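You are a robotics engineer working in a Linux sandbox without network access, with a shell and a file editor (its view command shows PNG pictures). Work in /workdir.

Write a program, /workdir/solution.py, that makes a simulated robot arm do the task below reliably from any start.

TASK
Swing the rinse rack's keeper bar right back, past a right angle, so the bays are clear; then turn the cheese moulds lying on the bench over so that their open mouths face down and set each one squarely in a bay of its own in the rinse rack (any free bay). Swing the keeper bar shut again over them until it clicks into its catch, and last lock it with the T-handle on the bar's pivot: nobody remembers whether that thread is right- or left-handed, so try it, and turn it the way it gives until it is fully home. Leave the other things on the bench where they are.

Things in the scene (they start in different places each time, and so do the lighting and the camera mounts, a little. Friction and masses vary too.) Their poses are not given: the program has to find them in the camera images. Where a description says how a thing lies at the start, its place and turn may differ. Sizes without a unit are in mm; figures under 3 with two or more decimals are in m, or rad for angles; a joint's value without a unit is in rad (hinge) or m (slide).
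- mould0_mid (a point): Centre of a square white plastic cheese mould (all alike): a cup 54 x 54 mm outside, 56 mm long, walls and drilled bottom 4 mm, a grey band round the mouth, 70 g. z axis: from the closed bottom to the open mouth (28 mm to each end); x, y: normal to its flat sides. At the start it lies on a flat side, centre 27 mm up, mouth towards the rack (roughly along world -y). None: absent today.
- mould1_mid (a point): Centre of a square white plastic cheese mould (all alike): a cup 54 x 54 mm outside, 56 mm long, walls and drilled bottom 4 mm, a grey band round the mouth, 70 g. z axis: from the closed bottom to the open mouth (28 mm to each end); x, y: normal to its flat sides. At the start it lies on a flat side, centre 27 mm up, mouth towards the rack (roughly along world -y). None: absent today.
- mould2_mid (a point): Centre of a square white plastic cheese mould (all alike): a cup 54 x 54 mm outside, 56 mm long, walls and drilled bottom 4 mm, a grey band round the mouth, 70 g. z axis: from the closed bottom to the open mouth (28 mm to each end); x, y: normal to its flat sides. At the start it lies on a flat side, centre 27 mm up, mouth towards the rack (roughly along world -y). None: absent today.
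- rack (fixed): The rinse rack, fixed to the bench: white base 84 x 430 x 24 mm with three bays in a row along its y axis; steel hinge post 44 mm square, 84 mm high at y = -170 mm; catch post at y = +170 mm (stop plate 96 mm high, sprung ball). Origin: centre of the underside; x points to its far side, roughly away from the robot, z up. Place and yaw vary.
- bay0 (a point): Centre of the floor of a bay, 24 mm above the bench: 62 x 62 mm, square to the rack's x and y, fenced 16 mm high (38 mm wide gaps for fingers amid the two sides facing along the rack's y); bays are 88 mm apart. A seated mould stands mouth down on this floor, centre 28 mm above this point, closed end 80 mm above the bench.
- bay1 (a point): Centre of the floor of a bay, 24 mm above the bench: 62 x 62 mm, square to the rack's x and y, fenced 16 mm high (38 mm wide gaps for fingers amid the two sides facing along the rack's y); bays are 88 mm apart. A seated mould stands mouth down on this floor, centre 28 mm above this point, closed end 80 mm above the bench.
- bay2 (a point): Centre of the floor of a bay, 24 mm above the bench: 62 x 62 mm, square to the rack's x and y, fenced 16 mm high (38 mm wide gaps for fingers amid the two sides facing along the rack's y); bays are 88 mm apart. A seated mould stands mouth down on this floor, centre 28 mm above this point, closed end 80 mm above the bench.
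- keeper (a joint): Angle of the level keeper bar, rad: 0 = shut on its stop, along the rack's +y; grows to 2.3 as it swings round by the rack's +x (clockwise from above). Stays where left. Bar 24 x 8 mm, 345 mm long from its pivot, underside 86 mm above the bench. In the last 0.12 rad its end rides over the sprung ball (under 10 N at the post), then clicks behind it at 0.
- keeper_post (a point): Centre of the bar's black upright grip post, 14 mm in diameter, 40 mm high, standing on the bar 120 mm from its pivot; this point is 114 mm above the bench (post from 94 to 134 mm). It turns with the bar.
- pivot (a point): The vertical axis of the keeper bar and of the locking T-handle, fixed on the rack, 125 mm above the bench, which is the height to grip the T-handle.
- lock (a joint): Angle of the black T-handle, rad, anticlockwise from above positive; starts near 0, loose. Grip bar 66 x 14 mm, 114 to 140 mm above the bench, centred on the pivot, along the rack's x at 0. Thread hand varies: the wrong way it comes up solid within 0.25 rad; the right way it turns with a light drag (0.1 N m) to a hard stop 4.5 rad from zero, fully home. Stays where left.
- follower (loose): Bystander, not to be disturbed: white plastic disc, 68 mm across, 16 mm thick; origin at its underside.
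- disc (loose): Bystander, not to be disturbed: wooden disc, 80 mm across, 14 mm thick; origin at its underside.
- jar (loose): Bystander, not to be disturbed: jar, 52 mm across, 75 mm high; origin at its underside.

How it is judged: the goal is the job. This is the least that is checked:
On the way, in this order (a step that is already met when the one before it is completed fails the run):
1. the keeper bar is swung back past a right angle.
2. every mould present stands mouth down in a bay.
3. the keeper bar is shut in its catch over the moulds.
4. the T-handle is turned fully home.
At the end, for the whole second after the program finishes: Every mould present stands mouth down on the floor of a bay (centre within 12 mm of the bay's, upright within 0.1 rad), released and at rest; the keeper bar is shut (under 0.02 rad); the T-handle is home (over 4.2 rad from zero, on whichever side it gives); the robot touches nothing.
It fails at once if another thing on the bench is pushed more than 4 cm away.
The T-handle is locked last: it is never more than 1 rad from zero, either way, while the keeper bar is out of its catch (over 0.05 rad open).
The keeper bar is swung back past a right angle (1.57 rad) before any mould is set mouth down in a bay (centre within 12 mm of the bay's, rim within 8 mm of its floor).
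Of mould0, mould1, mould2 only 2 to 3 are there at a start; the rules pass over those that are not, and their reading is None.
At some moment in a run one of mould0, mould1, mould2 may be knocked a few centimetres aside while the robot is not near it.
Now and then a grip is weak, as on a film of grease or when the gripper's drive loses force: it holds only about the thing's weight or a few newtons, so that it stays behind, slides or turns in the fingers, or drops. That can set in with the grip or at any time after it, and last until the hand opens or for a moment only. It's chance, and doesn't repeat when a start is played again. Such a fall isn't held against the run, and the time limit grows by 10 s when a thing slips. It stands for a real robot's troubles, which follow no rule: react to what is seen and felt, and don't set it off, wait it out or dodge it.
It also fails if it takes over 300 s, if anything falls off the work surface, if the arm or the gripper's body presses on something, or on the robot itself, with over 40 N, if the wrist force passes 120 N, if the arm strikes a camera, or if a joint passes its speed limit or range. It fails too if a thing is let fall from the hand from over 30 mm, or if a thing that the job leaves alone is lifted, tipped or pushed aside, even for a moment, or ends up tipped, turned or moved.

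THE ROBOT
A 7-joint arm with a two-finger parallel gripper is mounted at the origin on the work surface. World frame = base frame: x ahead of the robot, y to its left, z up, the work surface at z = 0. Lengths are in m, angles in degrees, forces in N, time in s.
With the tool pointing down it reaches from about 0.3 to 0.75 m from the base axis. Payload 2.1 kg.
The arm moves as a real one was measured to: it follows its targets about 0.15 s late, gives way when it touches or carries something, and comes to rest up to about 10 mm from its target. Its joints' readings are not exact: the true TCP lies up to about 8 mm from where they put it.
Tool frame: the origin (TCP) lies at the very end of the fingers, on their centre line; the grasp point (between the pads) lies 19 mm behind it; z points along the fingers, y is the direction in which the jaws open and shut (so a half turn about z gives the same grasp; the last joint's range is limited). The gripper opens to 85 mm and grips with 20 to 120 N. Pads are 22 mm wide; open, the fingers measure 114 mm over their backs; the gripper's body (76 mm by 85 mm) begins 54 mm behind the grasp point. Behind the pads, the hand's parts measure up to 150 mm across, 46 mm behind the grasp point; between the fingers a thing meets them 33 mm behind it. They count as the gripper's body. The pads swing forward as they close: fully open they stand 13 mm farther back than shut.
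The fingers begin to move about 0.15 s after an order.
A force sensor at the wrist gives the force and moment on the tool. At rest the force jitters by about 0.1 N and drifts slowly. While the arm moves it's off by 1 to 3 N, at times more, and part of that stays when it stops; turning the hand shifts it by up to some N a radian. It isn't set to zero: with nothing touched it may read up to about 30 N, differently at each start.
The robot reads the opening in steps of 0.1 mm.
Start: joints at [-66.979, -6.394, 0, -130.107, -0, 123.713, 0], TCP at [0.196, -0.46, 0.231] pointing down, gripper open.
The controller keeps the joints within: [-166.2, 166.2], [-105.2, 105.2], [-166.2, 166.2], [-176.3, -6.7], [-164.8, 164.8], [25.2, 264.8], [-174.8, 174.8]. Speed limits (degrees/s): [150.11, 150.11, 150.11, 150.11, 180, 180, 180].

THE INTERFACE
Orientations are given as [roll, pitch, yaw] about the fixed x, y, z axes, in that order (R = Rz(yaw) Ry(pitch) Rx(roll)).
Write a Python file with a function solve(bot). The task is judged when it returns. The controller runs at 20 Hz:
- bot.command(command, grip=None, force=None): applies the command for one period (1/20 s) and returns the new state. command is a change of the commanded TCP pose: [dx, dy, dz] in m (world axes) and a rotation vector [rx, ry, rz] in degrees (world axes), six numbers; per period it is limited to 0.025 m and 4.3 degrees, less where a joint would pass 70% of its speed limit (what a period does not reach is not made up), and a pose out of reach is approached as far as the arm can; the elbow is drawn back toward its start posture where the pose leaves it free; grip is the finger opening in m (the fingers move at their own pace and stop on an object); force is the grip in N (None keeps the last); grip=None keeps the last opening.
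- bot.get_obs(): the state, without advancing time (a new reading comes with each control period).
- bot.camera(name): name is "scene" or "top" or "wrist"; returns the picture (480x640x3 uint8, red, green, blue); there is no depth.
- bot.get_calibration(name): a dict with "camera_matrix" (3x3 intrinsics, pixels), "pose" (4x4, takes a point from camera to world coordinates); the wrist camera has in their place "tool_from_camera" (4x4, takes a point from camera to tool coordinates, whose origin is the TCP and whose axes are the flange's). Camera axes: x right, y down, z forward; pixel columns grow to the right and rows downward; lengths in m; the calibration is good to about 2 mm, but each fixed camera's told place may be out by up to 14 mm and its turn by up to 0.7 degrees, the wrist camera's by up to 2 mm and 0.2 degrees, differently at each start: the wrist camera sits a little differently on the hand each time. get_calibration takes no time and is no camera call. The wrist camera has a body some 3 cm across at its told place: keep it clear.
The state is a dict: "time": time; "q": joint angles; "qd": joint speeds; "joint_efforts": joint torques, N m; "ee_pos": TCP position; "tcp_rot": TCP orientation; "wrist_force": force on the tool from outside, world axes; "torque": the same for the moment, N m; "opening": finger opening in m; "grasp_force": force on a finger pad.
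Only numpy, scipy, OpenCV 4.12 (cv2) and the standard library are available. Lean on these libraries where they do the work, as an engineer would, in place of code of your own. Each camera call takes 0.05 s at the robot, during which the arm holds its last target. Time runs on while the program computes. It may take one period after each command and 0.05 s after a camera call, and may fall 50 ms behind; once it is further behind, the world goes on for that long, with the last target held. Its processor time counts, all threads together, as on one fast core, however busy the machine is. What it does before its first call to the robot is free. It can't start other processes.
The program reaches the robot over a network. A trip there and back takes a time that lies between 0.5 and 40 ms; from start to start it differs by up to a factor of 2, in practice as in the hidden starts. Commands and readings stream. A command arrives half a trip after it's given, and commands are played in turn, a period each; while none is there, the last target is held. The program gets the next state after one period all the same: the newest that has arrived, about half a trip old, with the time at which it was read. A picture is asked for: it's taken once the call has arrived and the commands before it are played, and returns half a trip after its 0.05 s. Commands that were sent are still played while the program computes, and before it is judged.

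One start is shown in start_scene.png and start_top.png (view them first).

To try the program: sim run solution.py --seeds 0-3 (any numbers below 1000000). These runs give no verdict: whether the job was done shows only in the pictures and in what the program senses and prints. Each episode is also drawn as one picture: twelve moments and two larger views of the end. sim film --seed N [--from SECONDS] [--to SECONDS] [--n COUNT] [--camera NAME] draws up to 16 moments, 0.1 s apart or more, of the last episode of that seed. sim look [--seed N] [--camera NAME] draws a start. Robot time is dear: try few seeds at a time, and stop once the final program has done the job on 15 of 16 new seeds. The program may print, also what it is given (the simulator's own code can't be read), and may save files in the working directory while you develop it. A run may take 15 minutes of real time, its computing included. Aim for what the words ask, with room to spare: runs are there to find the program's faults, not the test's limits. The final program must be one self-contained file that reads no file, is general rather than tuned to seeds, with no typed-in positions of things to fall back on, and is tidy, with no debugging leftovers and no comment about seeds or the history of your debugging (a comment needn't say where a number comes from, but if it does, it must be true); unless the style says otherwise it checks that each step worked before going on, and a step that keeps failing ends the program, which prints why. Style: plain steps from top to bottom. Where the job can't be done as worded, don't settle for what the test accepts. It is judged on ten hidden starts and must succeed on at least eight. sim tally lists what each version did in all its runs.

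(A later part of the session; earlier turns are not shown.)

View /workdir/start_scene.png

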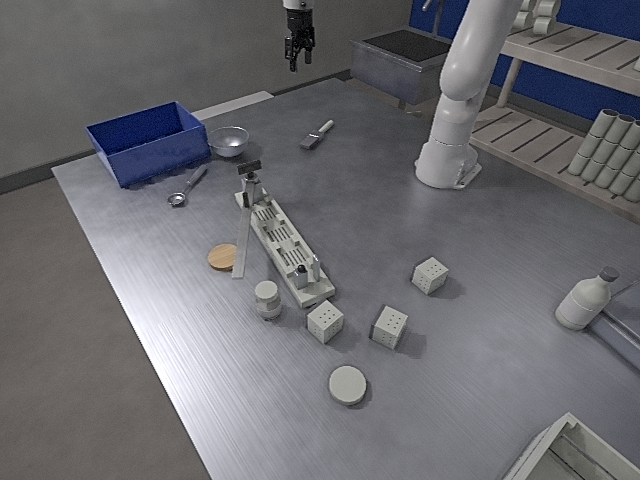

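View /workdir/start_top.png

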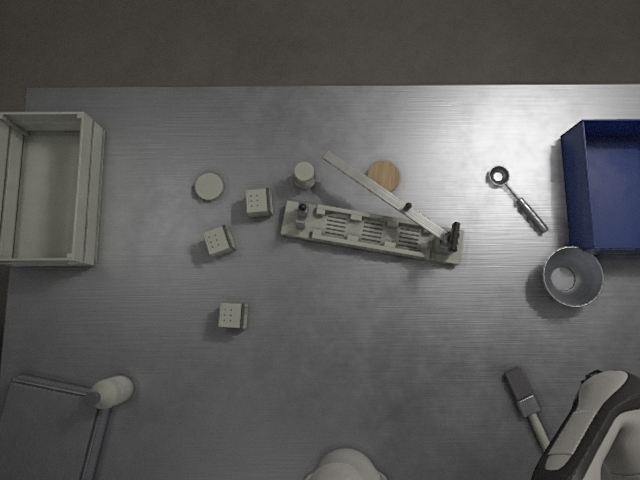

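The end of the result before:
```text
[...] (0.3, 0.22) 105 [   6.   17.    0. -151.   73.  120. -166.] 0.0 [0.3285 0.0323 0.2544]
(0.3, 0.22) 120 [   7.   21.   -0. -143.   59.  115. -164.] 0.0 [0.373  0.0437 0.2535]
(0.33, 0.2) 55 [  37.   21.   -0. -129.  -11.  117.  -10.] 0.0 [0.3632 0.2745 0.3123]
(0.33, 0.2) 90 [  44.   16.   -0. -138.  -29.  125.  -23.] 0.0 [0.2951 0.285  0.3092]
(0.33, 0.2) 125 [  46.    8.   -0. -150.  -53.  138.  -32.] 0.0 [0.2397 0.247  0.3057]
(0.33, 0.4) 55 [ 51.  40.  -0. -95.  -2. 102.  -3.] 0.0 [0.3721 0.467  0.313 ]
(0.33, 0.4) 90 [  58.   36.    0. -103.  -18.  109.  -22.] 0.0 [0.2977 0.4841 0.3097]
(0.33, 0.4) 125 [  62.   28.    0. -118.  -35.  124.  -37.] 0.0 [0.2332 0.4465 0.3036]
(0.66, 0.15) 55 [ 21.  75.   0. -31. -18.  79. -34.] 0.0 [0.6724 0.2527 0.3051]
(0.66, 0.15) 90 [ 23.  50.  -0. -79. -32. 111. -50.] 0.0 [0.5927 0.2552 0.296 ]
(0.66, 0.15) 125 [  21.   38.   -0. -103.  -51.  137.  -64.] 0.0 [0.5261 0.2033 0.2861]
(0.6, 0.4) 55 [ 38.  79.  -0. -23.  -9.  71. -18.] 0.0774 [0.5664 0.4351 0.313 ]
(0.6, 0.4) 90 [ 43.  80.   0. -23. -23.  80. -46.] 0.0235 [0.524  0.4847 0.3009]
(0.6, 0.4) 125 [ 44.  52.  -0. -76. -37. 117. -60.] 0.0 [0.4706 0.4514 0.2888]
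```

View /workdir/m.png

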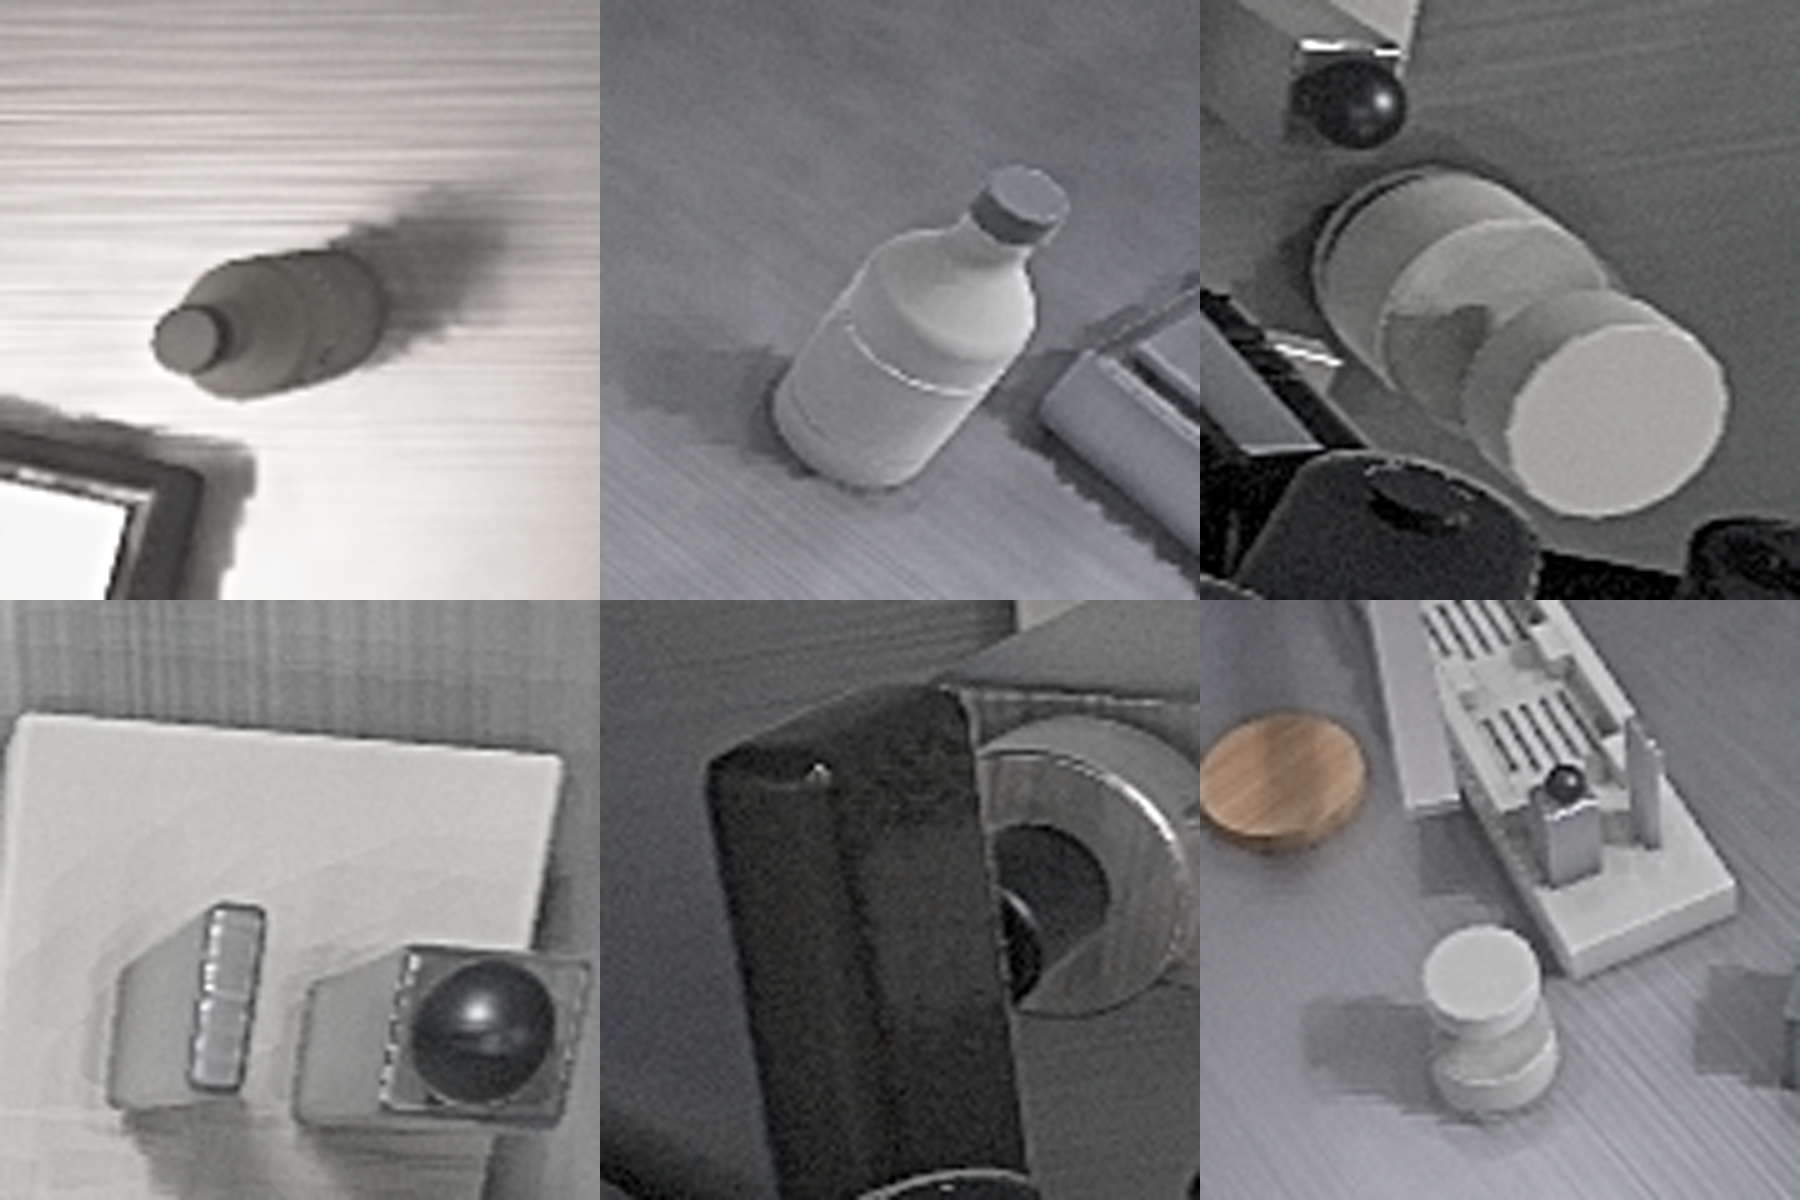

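```bash
cd /workdir; mkdir -p parts; cat > parts/1_head.py <<'E'
"""Open the rinse rack, stand the cheese moulds in it mouth down, shut it and lock it.

A mould is turned over in two grasps: a leaning hand picks it up and, leaning the other way,
stands it mouth down on the bench; an upright hand then lifts it into a bay. Every grasp is
planned from a fresh picture, so a mould that was knocked, slipped or fell is simply taken up
again from where it lies.

Lengths are in m and angles in rad. A frame is a 4x4 matrix. A hand pose is
[x, y, z, roll, pitch, yaw] of the TCP, with roll = pitch = 0 for fingers pointing down.
"""
import itertools
from collections import deque

import cv2
import numpy as np
from scipy.spatial import cKDTree
from scipy.spatial.transform import Rotation

cv2.setNumThreads(1)

DEG = np.pi / 180
X, Y, Z = np.eye(3)

MOULD_HALF = np.array([0.027, 0.027, 0.028])
BAY_Y = (-0.088, 0.0, 0.088)
BAY_FLOOR = 0.024
FENCE = 0.016
PIVOT_Y = -0.170
POST_RADIUS = 0.120          # from the pivot to the keeper's grip post
KEEPER_OPEN = 2.0
LOCK_HOME = 4.5
TRAVEL_Z = 0.175             # the fingertips clear everything around the rack at this height
TRIES = 4


class Failure(Exception):
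    """A step kept failing."""


# ---------------------------------------------------------------- geometry

def frame(position=(0, 0, 0), rotvec=(0, 0, 0)):
    T = np.eye(4)
    T[:3, :3] = Rotation.from_rotvec(rotvec).as_matrix()
    T[:3, 3] = position
    return T


def apply(T, points):
    return np.asarray(points) @ T[:3, :3].T + T[:3, 3]


def inv(T):
    return np.linalg.inv(T)


def wrap(angle, period=2 * np.pi):
    return (angle + period / 2) % period - period / 2


def heading(T):
    return np.arctan2(T[1, 0], T[0, 0])


def distance(A, B):
    return np.linalg.norm(A[:3, 3] - B[:3, 3])


def difference(A, B):
    """Shift and rotation vector, in world axes, that take frame B to frame A."""
    return np.r_[A[:3, 3] - B[:3, 3], Rotation.from_matrix(A[:3, :3] @ B[:3, :3].T).as_rotvec()]


def displaced(T, step):
    """Frame T shifted, and turned about its own origin, by a step given in world axes."""
    moved = frame(rotvec=step[3:]) @ T
    moved[:3, 3] = T[:3, 3] + step[:3]
    return moved


def levelled(T):
    """Frame T with its most upright axis made exactly vertical."""
    k = np.argmax(abs(T[2, :3]))
    return displaced(T, np.r_[0, 0, 0, Rotation.align_vectors(Z * np.sign(T[2, k]), T[:3, k])[0].as_rotvec()])


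def grid(xs, ys, zs):
    return np.array(list(itertools.product(xs, ys, zs)), float)


def tool_frame(pose):
    T = frame(pose[:3])
    T[:3, :3] = Rotation.from_euler("xyz", pose[3:] + np.pi * X).as_matrix()
    return T


def hand_pose(T):
    """Hand pose of a tool frame, with the yaw within half a turn of the arm's bearing."""
    roll, pitch, yaw = Rotation.from_matrix(T[:3, :3]).as_euler("xyz")
    bearing = np.arctan2(T[1, 3], T[0, 3])
    return np.r_[T[:3, 3], wrap(roll - np.pi), pitch, bearing + wrap(yaw - bearing)]


def upright(position, yaw):
    return np.r_[position, 0, 0, yaw]


def at_height(pose, z):
    return np.r_[pose[:2], z, pose[3:]]


E
cat > parts/2_vision.py <<'E'
# ---------------------------------------------------------------- vision

class View:
    """A picture with the pose of its camera. Wrist pictures also know where the fingers are."""

    def __init__(self, picture, K, camera, tool=None, opening=0.0):
        grey = cv2.cvtColor(picture, cv2.COLOR_RGB2GRAY).astype(np.float32)
        self.log = np.log(cv2.GaussianBlur(grey, (0, 0), 0.7) + 8)
        self.K, self.camera, self.tool, self.opening = K, camera, tool, opening
        self.matrix = K @ inv(camera)[:3]

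    def project(self, points):
        p = apply(self.matrix, points)
        return p[..., :2] / np.maximum(p[..., 2:], 1e-3)

    def sample(self, pixels):
        return cv2.remap(self.log, np.float32(pixels), None, cv2.INTER_LINEAR, borderMode=cv2.BORDER_REPLICATE)

    def sees(self, points):
        """Which points are inside the picture and not behind the hand."""
        pixels = self.project(points)
        seen = np.all((pixels > 6) & (pixels < np.array(self.log.shape[::-1]) - 6), axis=-1)
        if self.tool is None:
            return seen
        eye = apply(inv(self.tool), self.camera[:3, 3])
        ray = apply(inv(self.tool), points) - eye
        near, far = (eye + ray * np.minimum((x - eye[0]) / np.maximum(ray[..., :1], 1e-6), 1) for x in (-0.013, 0.013))
        finger = (near[..., 0] > -0.0131) & (near[..., 2] < 0) & (abs(far[..., 1]) > self.opening / 2 - 0.003)
        return seen & ~finger & (ray[..., 0] < 0.8 * ray[..., 2])

    def plan_view(self, points):
        """The picture resampled at an array of world points, and which of them it sees."""
        return self.sample(self.project(points)), self.sees(points)


# An edge model has one row per sample: point, tangent, outward normal of its face, and a flag
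# that is 1 if the side to the left of the tangent is known to be the darker one.

def edge(start, end, normal, dark_left, count):
    start, end = np.array(start, float), np.array(end, float)
    points = np.linspace(start, end, 2 * count + 1)[1::2]
    return np.c_[points, np.tile(np.r_[(end - start) / np.linalg.norm(end - start), normal, dark_left], (count, 1))]


def rectangle(centre, half_x, half_y, dark_inside, counts):
    corners = centre + np.array([[-1, -1, 0], [1, -1, 0], [1, 1, 0], [-1, 1, 0]]) * [half_x, half_y, 0]
    return np.vstack([edge(corners[i - 1], corners[i], Z, dark_inside, counts[i % 2]) for i in range(4)])


def hole(centre):
    a = np.arange(6) * np.pi / 3
    radial = np.c_[np.cos(a), np.sin(a), 0 * a]
    return np.c_[centre + 0.0018 * radial, np.cross(Z, radial), np.tile(np.r_[Z, 1], (6, 1))]


def placed(T, model):
    R = T[:3, :3].T
    return np.c_[apply(T, model[:, :3]), model[:, 3:6] @ R, model[:, 6:9] @ R, model[:, 9]]


# Each face of a mould is drawn in a frame of its own; a side's y axis points to the mouth.
SIDE_FACE = frame((0, -0.027, 0), X * np.pi / 2)
BOTTOM_FACE = frame((0, 0, -0.028), X * np.pi)
SIDE_HOLES = grid((-0.012, 0, 0.012), (-0.014, 0), (0,))
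BOTTOM_HOLES = grid((-0.012, 0, 0.012), (-0.012, 0, 0.012), (0,))
SIDE_EDGES = np.vstack([rectangle(np.zeros(3), 0.027, 0.028, 0, (8, 8)),
                        edge((-0.027, 0.02, 0), (0.027, 0.02, 0), Z, 1, 12), *map(hole, SIDE_HOLES)])
END_EDGES = rectangle(np.zeros(3), 0.027, 0.027, 0, (8, 8))
MOULD_EDGES = np.vstack([*(placed(frame(rotvec=Z * k * np.pi / 2) @ SIDE_FACE, SIDE_EDGES) for k in range(4)),
                         placed(BOTTOM_FACE, np.vstack([END_EDGES, *map(hole, BOTTOM_HOLES)])),
                         placed(frame(Z * 0.028), END_EDGES)])

SLOTS = grid(np.arange(-2, 3) * 0.01, BAY_Y, (BAY_FLOOR,))      # five dark drain slots in each bay
RACK_EDGES = np.vstack([*(rectangle(slot, 0.002, 0.023, 1, (6, 1)) for slot in SLOTS),
                        rectangle(Z * BAY_FLOOR, 0.042, 0.215, 0, (10, 10))])

# The keeper bar and the T-handle are drawn in the frame of the pivot, at angle zero.
BAR_EDGES = np.vstack([edge((x, 0.05, 0.094), (x, 0.34, 0.094), Z, 0, 40) for x in (-0.012, 0.012)])
POST_BODY = grid((-0.004, 0.004), POST_RADIUS + np.array([-0.004, 0.004]), np.linspace(0.1, 0.132, 6))
HANDLE_BODY = grid(np.linspace(-0.031, 0.031, 12), (-0.006, 0.006), (0.116, 0.139))

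FREE = np.eye(6)
LEVEL = FREE[[0, 1, 2, 5]]
TURN = FREE[[5]]


def match_edges(view, T, model, reach):
    """Search across each visible edge sample of a model at T for the edge in the picture.

    Returns the samples' world points, their normals in the picture, and the offset in pixels
    and the contrast of what was found.
    """
    model = placed(T, model)
    to_eye = view.camera[:3, 3] - model[:, :3]
    facing = np.sum(to_eye * model[:, 6:9], 1) > 0.2 * np.linalg.norm(to_eye, axis=1)
    model = model[facing & view.sees(model[:, :3])]
    if len(model) < 20:
        return None
    pixels = view.project(model[:, :3])
    tangent = view.project(model[:, :3] + 1e-4 * model[:, 3:6]) - pixels
    normal = tangent[:, ::-1] * [1, -1] / np.linalg.norm(tangent, axis=1, keepdims=True)
    s = np.arange(-reach - 1, reach + 1.1, 0.5)
    profile = view.sample(pixels[:, None] + s[:, None] * normal[:, None])
    slope, s = profile[:, :-2] - profile[:, 2:], s[1:-1]
    slope = np.where(model[:, 9:] > 0, slope, abs(slope))
    left, middle, right = slope[:, :-2], slope[:, 1:-1], slope[:, 2:]
    peaks = np.where((middle >= left) & (middle > right), middle, 0)
    k = np.argmax(peaks * np.exp(-(s[1:-1] / reach) ** 2), axis=1)
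    left, middle, right, contrast = (a[np.arange(len(k)), k] for a in (left, middle, right, peaks))
    offset = s[1:-1][k] + 0.25 * (right - left) / np.maximum(2 * middle - left - right, 1e-6)
    return model[:, :3], normal, np.where(contrast > 0, offset, 0), contrast


def fit_edges(view, T, model, freedoms, reaches):
    """Move frame T along the given freedoms until the model's edges lie on the picture's.

    Returns the frame and the share of the visible samples that agree with the picture.
    """
    for reach in reaches:
        found = match_edges(view, T, model, reach)
        if found is None:
            return T, 0.0
        points, normal, offset, contrast = found
        nudged = points + 1e-5 * (freedoms[:, None, :3] + np.cross(freedoms[:, None, 3:], points - T[:3, 3]))
        J = np.sum((view.project(nudged) - view.project(points)) * normal, -1).T / 1e-5
        step = np.zeros(len(freedoms))
        for scale in (reach, reach / 2, reach / 4, reach / 4):
            w = np.sqrt(np.clip(contrast, 0, 0.1) / (1 + ((offset - J @ step) / scale) ** 2))
            step = np.linalg.lstsq(J * w[:, None], offset * w, rcond=1e-4)[0]
        T = displaced(T, step @ freedoms)
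    found = match_edges(view, T, model, 2)
    return T, 0.0 if found is None else np.mean((abs(found[2]) < 1) & (found[3] > 0.02))


def find_dots(view):
    """Centres of the small dark spots in a picture."""
    depth = cv2.morphologyEx(view.log, cv2.MORPH_BLACKHAT, np.ones((15, 15), np.uint8))
    core = (depth > 0.09) & (depth > 0.5 * cv2.dilate(depth, np.ones((5, 5), np.uint8)))
    _, _, stats, centres = cv2.connectedComponentsWithStats(core.astype(np.uint8))
    width, height, area = stats[:, 2:].T
    longer = np.maximum(width, height)
    return centres[(area >= 3) & (longer <= 15) & (area > 0.22 * longer ** 2)]


def find_hole_grids(dots):
    """All evenly spaced 3 x 2 patterns among the dots, the most regular and largest first."""
    if len(dots) < 8:
        dots = np.vstack([dots, -1e3 * np.arange(1, 9)[:, None] ** [2, 3]])
    tree = cKDTree(dots)
    neighbours = dots[tree.query(dots, 8)[1][:, 1:]] - dots[:, None]
    a, b = np.array(list(itertools.permutations(range(7), 2))).T
    u, v = neighbours[:, a].reshape(-1, 1, 2), neighbours[:, b].reshape(-1, 1, 2)
    cell = (u[..., 1] * v[..., 0] - u[..., 0] * v[..., 1]).ravel()
    i, j = np.array(list(itertools.product((-1, 0, 1), (0, 1)))).T[:, :, None]
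    miss, index = tree.query(np.repeat(dots, len(a), 0)[:, None] + i * u + j * v)
    size = np.sqrt(abs(cell))
    good = np.flatnonzero((cell > 25) & (cell < 2500) & (miss.max(1) < 0.7 + 0.1 * size))
    grids = {frozenset(index[k]): dots[index[k]] for k in good[np.argsort((miss.max(1)[good] + 1) / size[good])]}
    return [pixels for key, pixels in grids.items() if len(key) == 6]


def mould_guesses(view, pixels):
    """Every mould frame that could show a 3 x 2 pattern of holes at these pixels."""
    faces = ((SIDE_FACE, SIDE_HOLES), (BOTTOM_FACE, BOTTOM_HOLES[BOTTOM_HOLES[:, 1] <= 0]))
    for (face, holes), order in itertools.product(faces, (1, -1)):
        _, turns, shifts, errors = cv2.solvePnPGeneric(holes, pixels[::order].copy(), view.K, None, flags=cv2.SOLVEPNP_IPPE)
        for turn, shift, error in zip(turns, shifts, errors):
            if error < 1.0:
                T = view.camera @ frame(shift.ravel(), turn.ravel()) @ face[:3].T[:0].sum() if False else view.camera @ frame(shift.ravel(), turn.ravel())
                for guess in (T, levelled(T)):
                    if -0.03 < guess[2, 3] < 0.3:
                        yield guess @ inv(face)


def find_moulds(view):
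    """Frames of the moulds in a wrist picture, however they lie or are held."""
    moulds, outlines = [], []
    for pixels in find_hole_grids(find_dots(view))[:40]:
        if any(cv2.pointPolygonTest(outline, tuple(pixels.mean(0)), False) > 0 for outline in outlines):
            continue
        fits = [fit_edges(view, guess, MOULD_EDGES, FREE, (4, 3)) for guess in mould_guesses(view, pixels)]
        if not fits:
            continue
        T, score = fit_edges(view, max(fits, key=lambda fit: fit[1])[0], MOULD_EDGES, FREE, (3, 2, 2))
        if score > 0.62:
            moulds.append(T); SC.append(round(score,2))
            outlines.append(cv2.convexHull(np.float32(view.project(apply(T, grid(*[(-1, 1)] * 3) * MOULD_HALF)))))
    return moulds
SC=[]

def find_rack(view):
    """Rough frame of the rack in the overhead picture, by matching its base and slots."""
    def high_pass(image):
        return np.clip(image - cv2.GaussianBlur(image, (0, 0), 4), -0.2, 0.2)

    xs, ys = np.arange(0.15, 0.85, 0.002), np.arange(-0.5, 0.5, 0.002)
    points = np.stack(np.broadcast_arrays(xs[:, None], ys, BAY_FLOOR), -1)
    image = high_pass(view.plan_view(points)[0])
    drawing = np.zeros((260, 500), np.float32)                  # 1 mm per pixel
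    drawing[88:172, 35:465] = 0.3
    for x, y in np.rint(SLOTS[:, :2] * 1000).astype(int) + (130, 250):
        drawing[x - 2:x + 2, y - 23:y + 23] = -0.3
    matches = []
    for yaw in np.arange(-30, 31):
        turned = cv2.warpAffine(drawing, cv2.getRotationMatrix2D((249.5, 129.5), float(yaw), 1), (500, 260))
        template = high_pass(cv2.resize(turned, (250, 130), interpolation=cv2.INTER_AREA))
        _, score, _, (column, row) = cv2.minMaxLoc(cv2.matchTemplate(image, template, cv2.TM_CCORR))
        matches.append((score, xs[row] + 0.129, ys[column] + 0.249, yaw * DEG))
    _, x, y, yaw = max(matches)
    return frame((x, y, 0), Z * yaw)


def refine_rack(view, guess):
    """The rack's frame in a wrist picture. The slots repeat, so the fit starts from several places."""
    starts = grid(np.arange(-6, 7) * 0.004, np.arange(-2, 3) * 0.01, (0,))
    fits = [fit_edges(view, guess @ frame(start), RACK_EDGES, LEVEL, (6, 3)) for start in starts]
    return fit_edges(view, max(fits, key=lambda fit: fit[1])[0], RACK_EDGES, LEVEL, (3, 2, 2))


def darkest_turn(view, pivot, body, angles, aside):
    """Angle about the pivot at which a black body is darkest, compared with `aside` to either side."""
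    def shade(turns):
        points = np.array([apply(pivot @ frame(rotvec=Z * a), body) for a in turns])
        values, seen = view.plan_view(points)
        return np.where(seen.mean(1) > 0.6, np.sum(values * seen, 1) / np.maximum(seen.sum(1), 1), np.nan)

    contrast = np.nan_to_num(np.fmin(shade(angles - aside), shade(angles + aside)) - shade(angles))
    return np.average(angles, weights=contrast >= 0.85 * contrast.max()), contrast.max()


def find_round_top(views, height, radius):
    """Where the pictures best agree on a level circle of this radius at this height."""
    xs, ys = np.arange(0.1, 0.85, 0.002), np.arange(-0.2, 0.65, 0.002)
    points = np.stack(np.broadcast_arrays(xs[:, None], ys, height), -1)
    z = np.arange(-20, 21)[:, None] * 1j + np.arange(-20, 21)
    ring = np.exp(-(abs(z) - radius / 0.002) ** 2) * np.exp(2j * np.angle(z))
    ring = np.complex64(ring / abs(ring).sum())
    votes, looks = 0, 0
    for view in views:
        image, seen = view.plan_view(points)
        gradient = cv2.Sobel(image, -1, 1, 0) + 1j * cv2.Sobel(image, -1, 0, 1)
        direction = seen * gradient ** 2 / (abs(gradient) ** 2 + 0.2 ** 2)
        votes += cv2.filter2D(direction.real, -1, ring.real) + cv2.filter2D(direction.imag, -1, ring.imag)
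        looks += cv2.filter2D(np.float32(seen), -1, abs(ring))
    score = votes / (looks + 0.5)
    return points.reshape(-1, 3)[np.argmax(score)], score.max()


E
sed -i 's/T = view.camera @ frame(shift.ravel(), turn.ravel()) @ face.*$/T = view.camera @ frame(shift.ravel(), turn.ravel())/' parts/2_vision.py
cat > t1.py <<'E'
import pickle,time
exec(open('parts/1_head.py').read()+open('parts/2_vision.py').read())
from dev import T_of,back
np.set_printoptions(precision=4,suppress=True,linewidth=150)
def draw(im,v,T,model,col):
    m=placed(T,model);ok=(np.sum((v.camera[:3,3]-m[:,:3])*m[:,6:9],1)>0)&v.sees(m[:,:3])
    for u in v.project(m[ok,:3]): im[int(round(u[1])),int(round(u[0]))]=col
out=[];V=[]
for f in ('d/ex_503.pkl','d/ex2_503.pkl'):
  cal,shots,log=pickle.load(open(f,'rb'))
  top=View(shots[0][1],cal['top']['camera_matrix'],cal['top']['pose'])
  t=time.time();rack=find_rack(top);print(rack[:3,3],heading(rack)/DEG,time.time()-t)
  for n,im,o in shots:
    if n!='wrist':continue
    v=View(im,cal['wrist']['camera_matrix'],T_of(o)@cal['wrist']['tool_from_camera'],T_of(o),o['opening']);V.append(v)
    t=time.time();SC.clear();ms=find_moulds(v);t=time.time()-t
    im=im[...,::-1].copy()
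    print(len(out),'t',round(t,2),len(find_dots(v)),len(find_hole_grids(find_dots(v))),SC)
    for m in ms: print('   ',m[:3,3],m[:3,2],abs(m[2,:3]).max());draw(im,v,m,MOULD_EDGES,(0,0,255))
    t=time.time();r,s=refine_rack(v,rack)
    if s>.5:
        piv=r@frame(Y*PIVOT_Y);a,c=darkest_turn(v,piv,POST_BODY,np.arange(-.1,2.4,.01),.14)
        B,sb=fit_edges(v,piv@frame(rotvec=-Z*.0),BAR_EDGES,TURN,(3,))
        a,c=darkest_turn(v,piv,POST_BODY,-np.arange(-.1,2.4,.01),.14)
        B,sb=fit_edges(v,piv@frame(rotvec=Z*a),BAR_EDGES,TURN,(6,3,2))
        print('   rack',r[:3,3],round(heading(r)/DEG,2),round(s,2),round(time.time()-t,2),'post',a,c,heading(B)-heading(r),sb,darkest_turn(v,piv,HANDLE_BODY,np.arange(-1.57,1.57,.02),.8));draw(im,v,r,RACK_EDGES,(0,255,0))
    P=np.stack(np.meshgrid(np.arange(0,640,8),np.arange(0,480,8),[1]),-1).reshape(-1,3)
    W=apply(v.camera,P@np.linalg.inv(v.K).T*.3)
    if len(out)==0:
      for p in P[~v.sees(W)]: im[p[1],p[0]]=(255,255,0)
    out.append(im)
for r in (.019,.02,.021,.022,.023,.024): print(r,find_round_top(V[9:11]+V[15:17],.085,r))
for z in np.arange(.1,.2,.01): print(z,back(cal['top']['camera_matrix'],cal['top']['pose'],(107,368),z),back(cal['scene']['camera_matrix'],cal['scene']['pose'],(575,269.4),z))
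cv2.imwrite('m.png',np.vstack([np.hstack([out[i] for i in r]) for r in ((0,1,5),(9,12,19),(20,18,16))]))
E
python3 t1.py
```

View /workdir/m.png

```text
[ 0.587 -0.107  0.   ] -12.0 0.11981725692749023
0 t 0.07 740 2 []
   rack [ 0.5856 -0.116   0.0053] -11.27 1.0 0.1 post -1.1449999999999994 0.0 -1.144999999999999 0.0 (np.float64(-0.009999999999998644), np.float64(0.0))
1 t 0.08 677 3 [np.float64(0.9)]
    [0.3376 0.2564 0.0367] [ 0.2767 -0.9607  0.0217] 0.9997239315632444
   rack [ 0.5844 -0.1155  0.0087] -11.67 1.0 0.09 post -1.1449999999999994 0.0 -1.1449999999999991 0.0 (np.float64(-0.009999999999998644), np.float64(0.0))
2 t 0.07 764 5 []
   rack [ 0.5969 -0.1147  0.0054] -11.35 0.93 0.07 post -1.1449999999999994 0.0 -1.1449999999999994 0.0 (np.float64(-0.009999999999998644), np.float64(0.0))
3 t 0.06 803 1 []
   rack [ 0.5856 -0.114   0.0062] -11.19 0.99 0.09 post -1.1449999999999994 0.0 -1.1449999999999991 0.0 (np.float64(-0.009999999999998644), np.float64(0.0))
4 t 0.09 689 4 [np.float64(0.76), np.float64(0.84)]
    [0.3356 0.2645 0.0352] [ 0.28   -0.96   -0.0079] 0.9997817089413055
    [0.5828 0.1976 0.0489] [ 0.5595 -0.8272  0.0512] 0.9975670867118681
5 t 0.12 672 14 [np.float64(0.75), np.float64(0.66), np.float64(0.89), np.float64(1.0)]
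    [0.3399 0.2658 0.0438] [ 0.2788 -0.9522  0.125 ] 0.9680476445818441
    [0.5474 0.2416 0.1166] [ 0.6855 -0.6123  0.394 ] 0.831424501601226
    [0.498  0.4933 0.0147] [ 0.6264 -0.7791  0.0265] 0.9994482869633328
    [ 0.595   0.1535 -0.0349] [-0.0747 -0.6182  0.7824] 0.7824397840440224
6 t 0.09 606 4 [np.float64(0.66), np.float64(0.75)]
    [0.329  0.2809 0.031 ] [-0.2832  0.9565 -0.0702] 0.9974746454132487
    [0.4458 0.4106 0.0744] [ 0.0828  0.1718 -0.9816] 0.9816426804504826
7 t 0.11 530 7 [np.float64(0.78)]
    [0.5873 0.2033 0.0358] [ 0.5904 -0.8071  0.0028] 0.9997937819080899
   rack [ 0.5929 -0.107   0.0065] -11.84 0.81 0.11 post -1.1449999999999994 0.0 -1.1449999999999991 0.0 (np.float64(-0.009999999999998644), np.float64(0.0))
8 t 0.05 691 1 []
[ 0.587 -0.107  0.   ] -12.0 0.10755801200866699
9 t 0.08 660 2 [np.float64(0.88)]
    [0.5917 0.1892 0.0363] [ 0.5853 -0.8108  0.0041] 0.9999305374940787
   rack [ 0.5859 -0.1149  0.005 ] -11.65 0.91 0.11 post -0.2649999999999998 0.321441650390625 -0.25357390353301035 0.49019607843137253 (np.float64(-0.06999999999999873), np.float64(0.19073944707070645))
10 t 0.08 681 3 [np.float64(0.76)]
    [0.5923 0.1953 0.0343] [ 0.5888 -0.8082  0.007 ] 0.9999706469185271
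   rack [ 0.5849 -0.1135  0.0084] -11.64 0.95 0.1 post 0.1 0.06556065877278616 0.0983242433142818 0.5125 (np.float64(-0.009999999999998644), np.float64(0.0))
11 t 0.09 727 5 []
   rack [ 0.5855 -0.1125  0.0068] -11.49 0.91 0.1 post -0.18999999999999984 0.5043825343035264 -0.20056237465766721 0.35294117647058826 (np.float64(-0.009999999999998644), np.float64(0.0))
12 t 0.14 704 6 [np.float64(0.91)]
    [0.5886 0.1919 0.0427] [ 0.5853 -0.8108  0.0012] 0.999430218749799
   rack [ 0.5849 -0.11    0.0082] -11.46 0.95 0.09 post -1.1449999999999994 0.0 -1.1449999999999994 0.0 (np.float64(-0.009999999999998644), np.float64(0.0))
13 t 0.08 720 5 [np.float64(0.8)]
    [0.5854 0.216  0.0288] [-0.5794  0.8147 -0.0213] 0.9966627986390373
   rack [ 0.5839 -0.1076  0.0097] -11.33 0.97 0.06 post -1.1449999999999994 0.0 -1.1449999999999991 0.0 (np.float64(-0.009999999999998644), np.float64(0.0))
14 t 0.08 590 4 [np.float64(0.81)]
    [0.5752 0.191  0.0505] [ 0.5777 -0.8162  0.0035] 0.9914853687792954
   rack [ 0.5937 -0.1089  0.0062] -11.79 0.8 0.1 post -1.1449999999999994 0.0 -1.1449999999999994 0.0 (np.float64(-0.009999999999998644), np.float64(0.0))
15 t 0.13 740 8 [np.float64(0.78)]
    [0.5925 0.197  0.0347] [ 0.5868 -0.8097  0.0025] 0.9999709537696413
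   rack [ 0.5854 -0.1121  0.0082] -11.6 0.95 0.11 post 0.095 0.03381919860839844 0.09211828233629414 0.3625 (np.float64(-0.009999999999998644), np.float64(0.0))
16 t 0.03 447 1 []
   rack [ 0.5839 -0.1128  0.0068] -11.68 0.94 0.1 post -1.1449999999999994 0.0 -1.1449999999999991 0.0 (np.float64(-0.009999999999998644), np.float64(0.0))
17 t 0.15 560 11 []
   rack [ 0.5841 -0.1106  0.0074] -11.55 0.95 0.09 post -1.1449999999999994 0.0 -1.1449999999999994 0.0 (np.float64(-0.009999999999998644), np.float64(0.0))
18 t 0.15 718 19 [np.float64(0.83), np.float64(0.84)]
    [0.5894 0.2014 0.0346] [ 0.5813 -0.8133  0.0226] 0.9997438934750762
    [0.3439 0.2702 0.0455] [ 0.2868 -0.958   0.0079] 0.9984821990015011
19 t 0.1 351 12 [np.float64(0.87)]
    [0.5908 0.2021 0.0355] [ 0.5863 -0.8093  0.0354] 0.9992690338082825
20 t 0.14 705 10 [np.float64(0.78), np.float64(0.92), np.float64(0.65)]
    [0.4941 0.479  0.036 ] [ 0.6194 -0.7849  0.0172] 0.9997303157651658
    [0.6059 0.1917 0.0508] [ 0.2947 -0.6362  0.713 ] 0.7129678534181932
    [0.5836 0.2036 0.0578] [ 0.5479 -0.7968 -0.2548] 0.9666593052109071
   rack [ 0.5816 -0.1074  0.0135] -11.76 0.95 0.08 post -1.1449999999999994 0.0 -1.1449999999999994 0.0 (np.float64(-0.009999999999998644), np.float64(0.0))
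21 t 0.1 858 8 [np.float64(0.73), np.float64(0.74)]
    [0.3281 0.2824 0.0314] [-0.2805  0.9588 -0.0458] 0.9988870578823982
    [0.3782 0.102  0.0493] [0.5114 0.1123 0.852 ] 0.8519901751908376
0.019 (array([0.718, 0.102, 0.085]), np.float32(0.4948411))
0.02 (array([0.718, 0.104, 0.085]), np.float32(0.50745445))
0.021 (array([0.718, 0.104, 0.085]), np.float32(0.5040113))
0.022 (array([0.718, 0.106, 0.085]), np.float32(0.51419556))
0.023 (array([0.718, 0.108, 0.085]), np.float32(0.48646468))
0.024 (array([0.718, 0.108, 0.085]), np.float32(0.49658087))
0.1 [0.2707 0.511  0.1   ] [0.1715 0.4788 0.1   ]
0.11 [0.2714 0.507  0.11  ] [0.184  0.4794 0.11  ]
0.12 [0.2721 0.503  0.12  ] [0.1964 0.48   0.12  ]
0.13 [0.2728 0.499  0.13  ] [0.2088 0.4806 0.13  ]
0.13999999999999999 [0.2736 0.495  0.14  ] [0.2213 0.4812 0.14  ]
0.14999999999999997 [0.2743 0.491  0.15  ] [0.2337 0.4818 0.15  ]
0.15999999999999998 [0.275 0.487 0.16 ] [0.2461 0.4824 0.16  ]
0.16999999999999998 [0.2758 0.483  0.17  ] [0.2586 0.483  0.17  ]
0.17999999999999997 [0.2765 0.479  0.18  ] [0.271  0.4836 0.18  ]
0.18999999999999995 [0.2772 0.475  0.19  ] [0.2834 0.4842 0.19  ]
```

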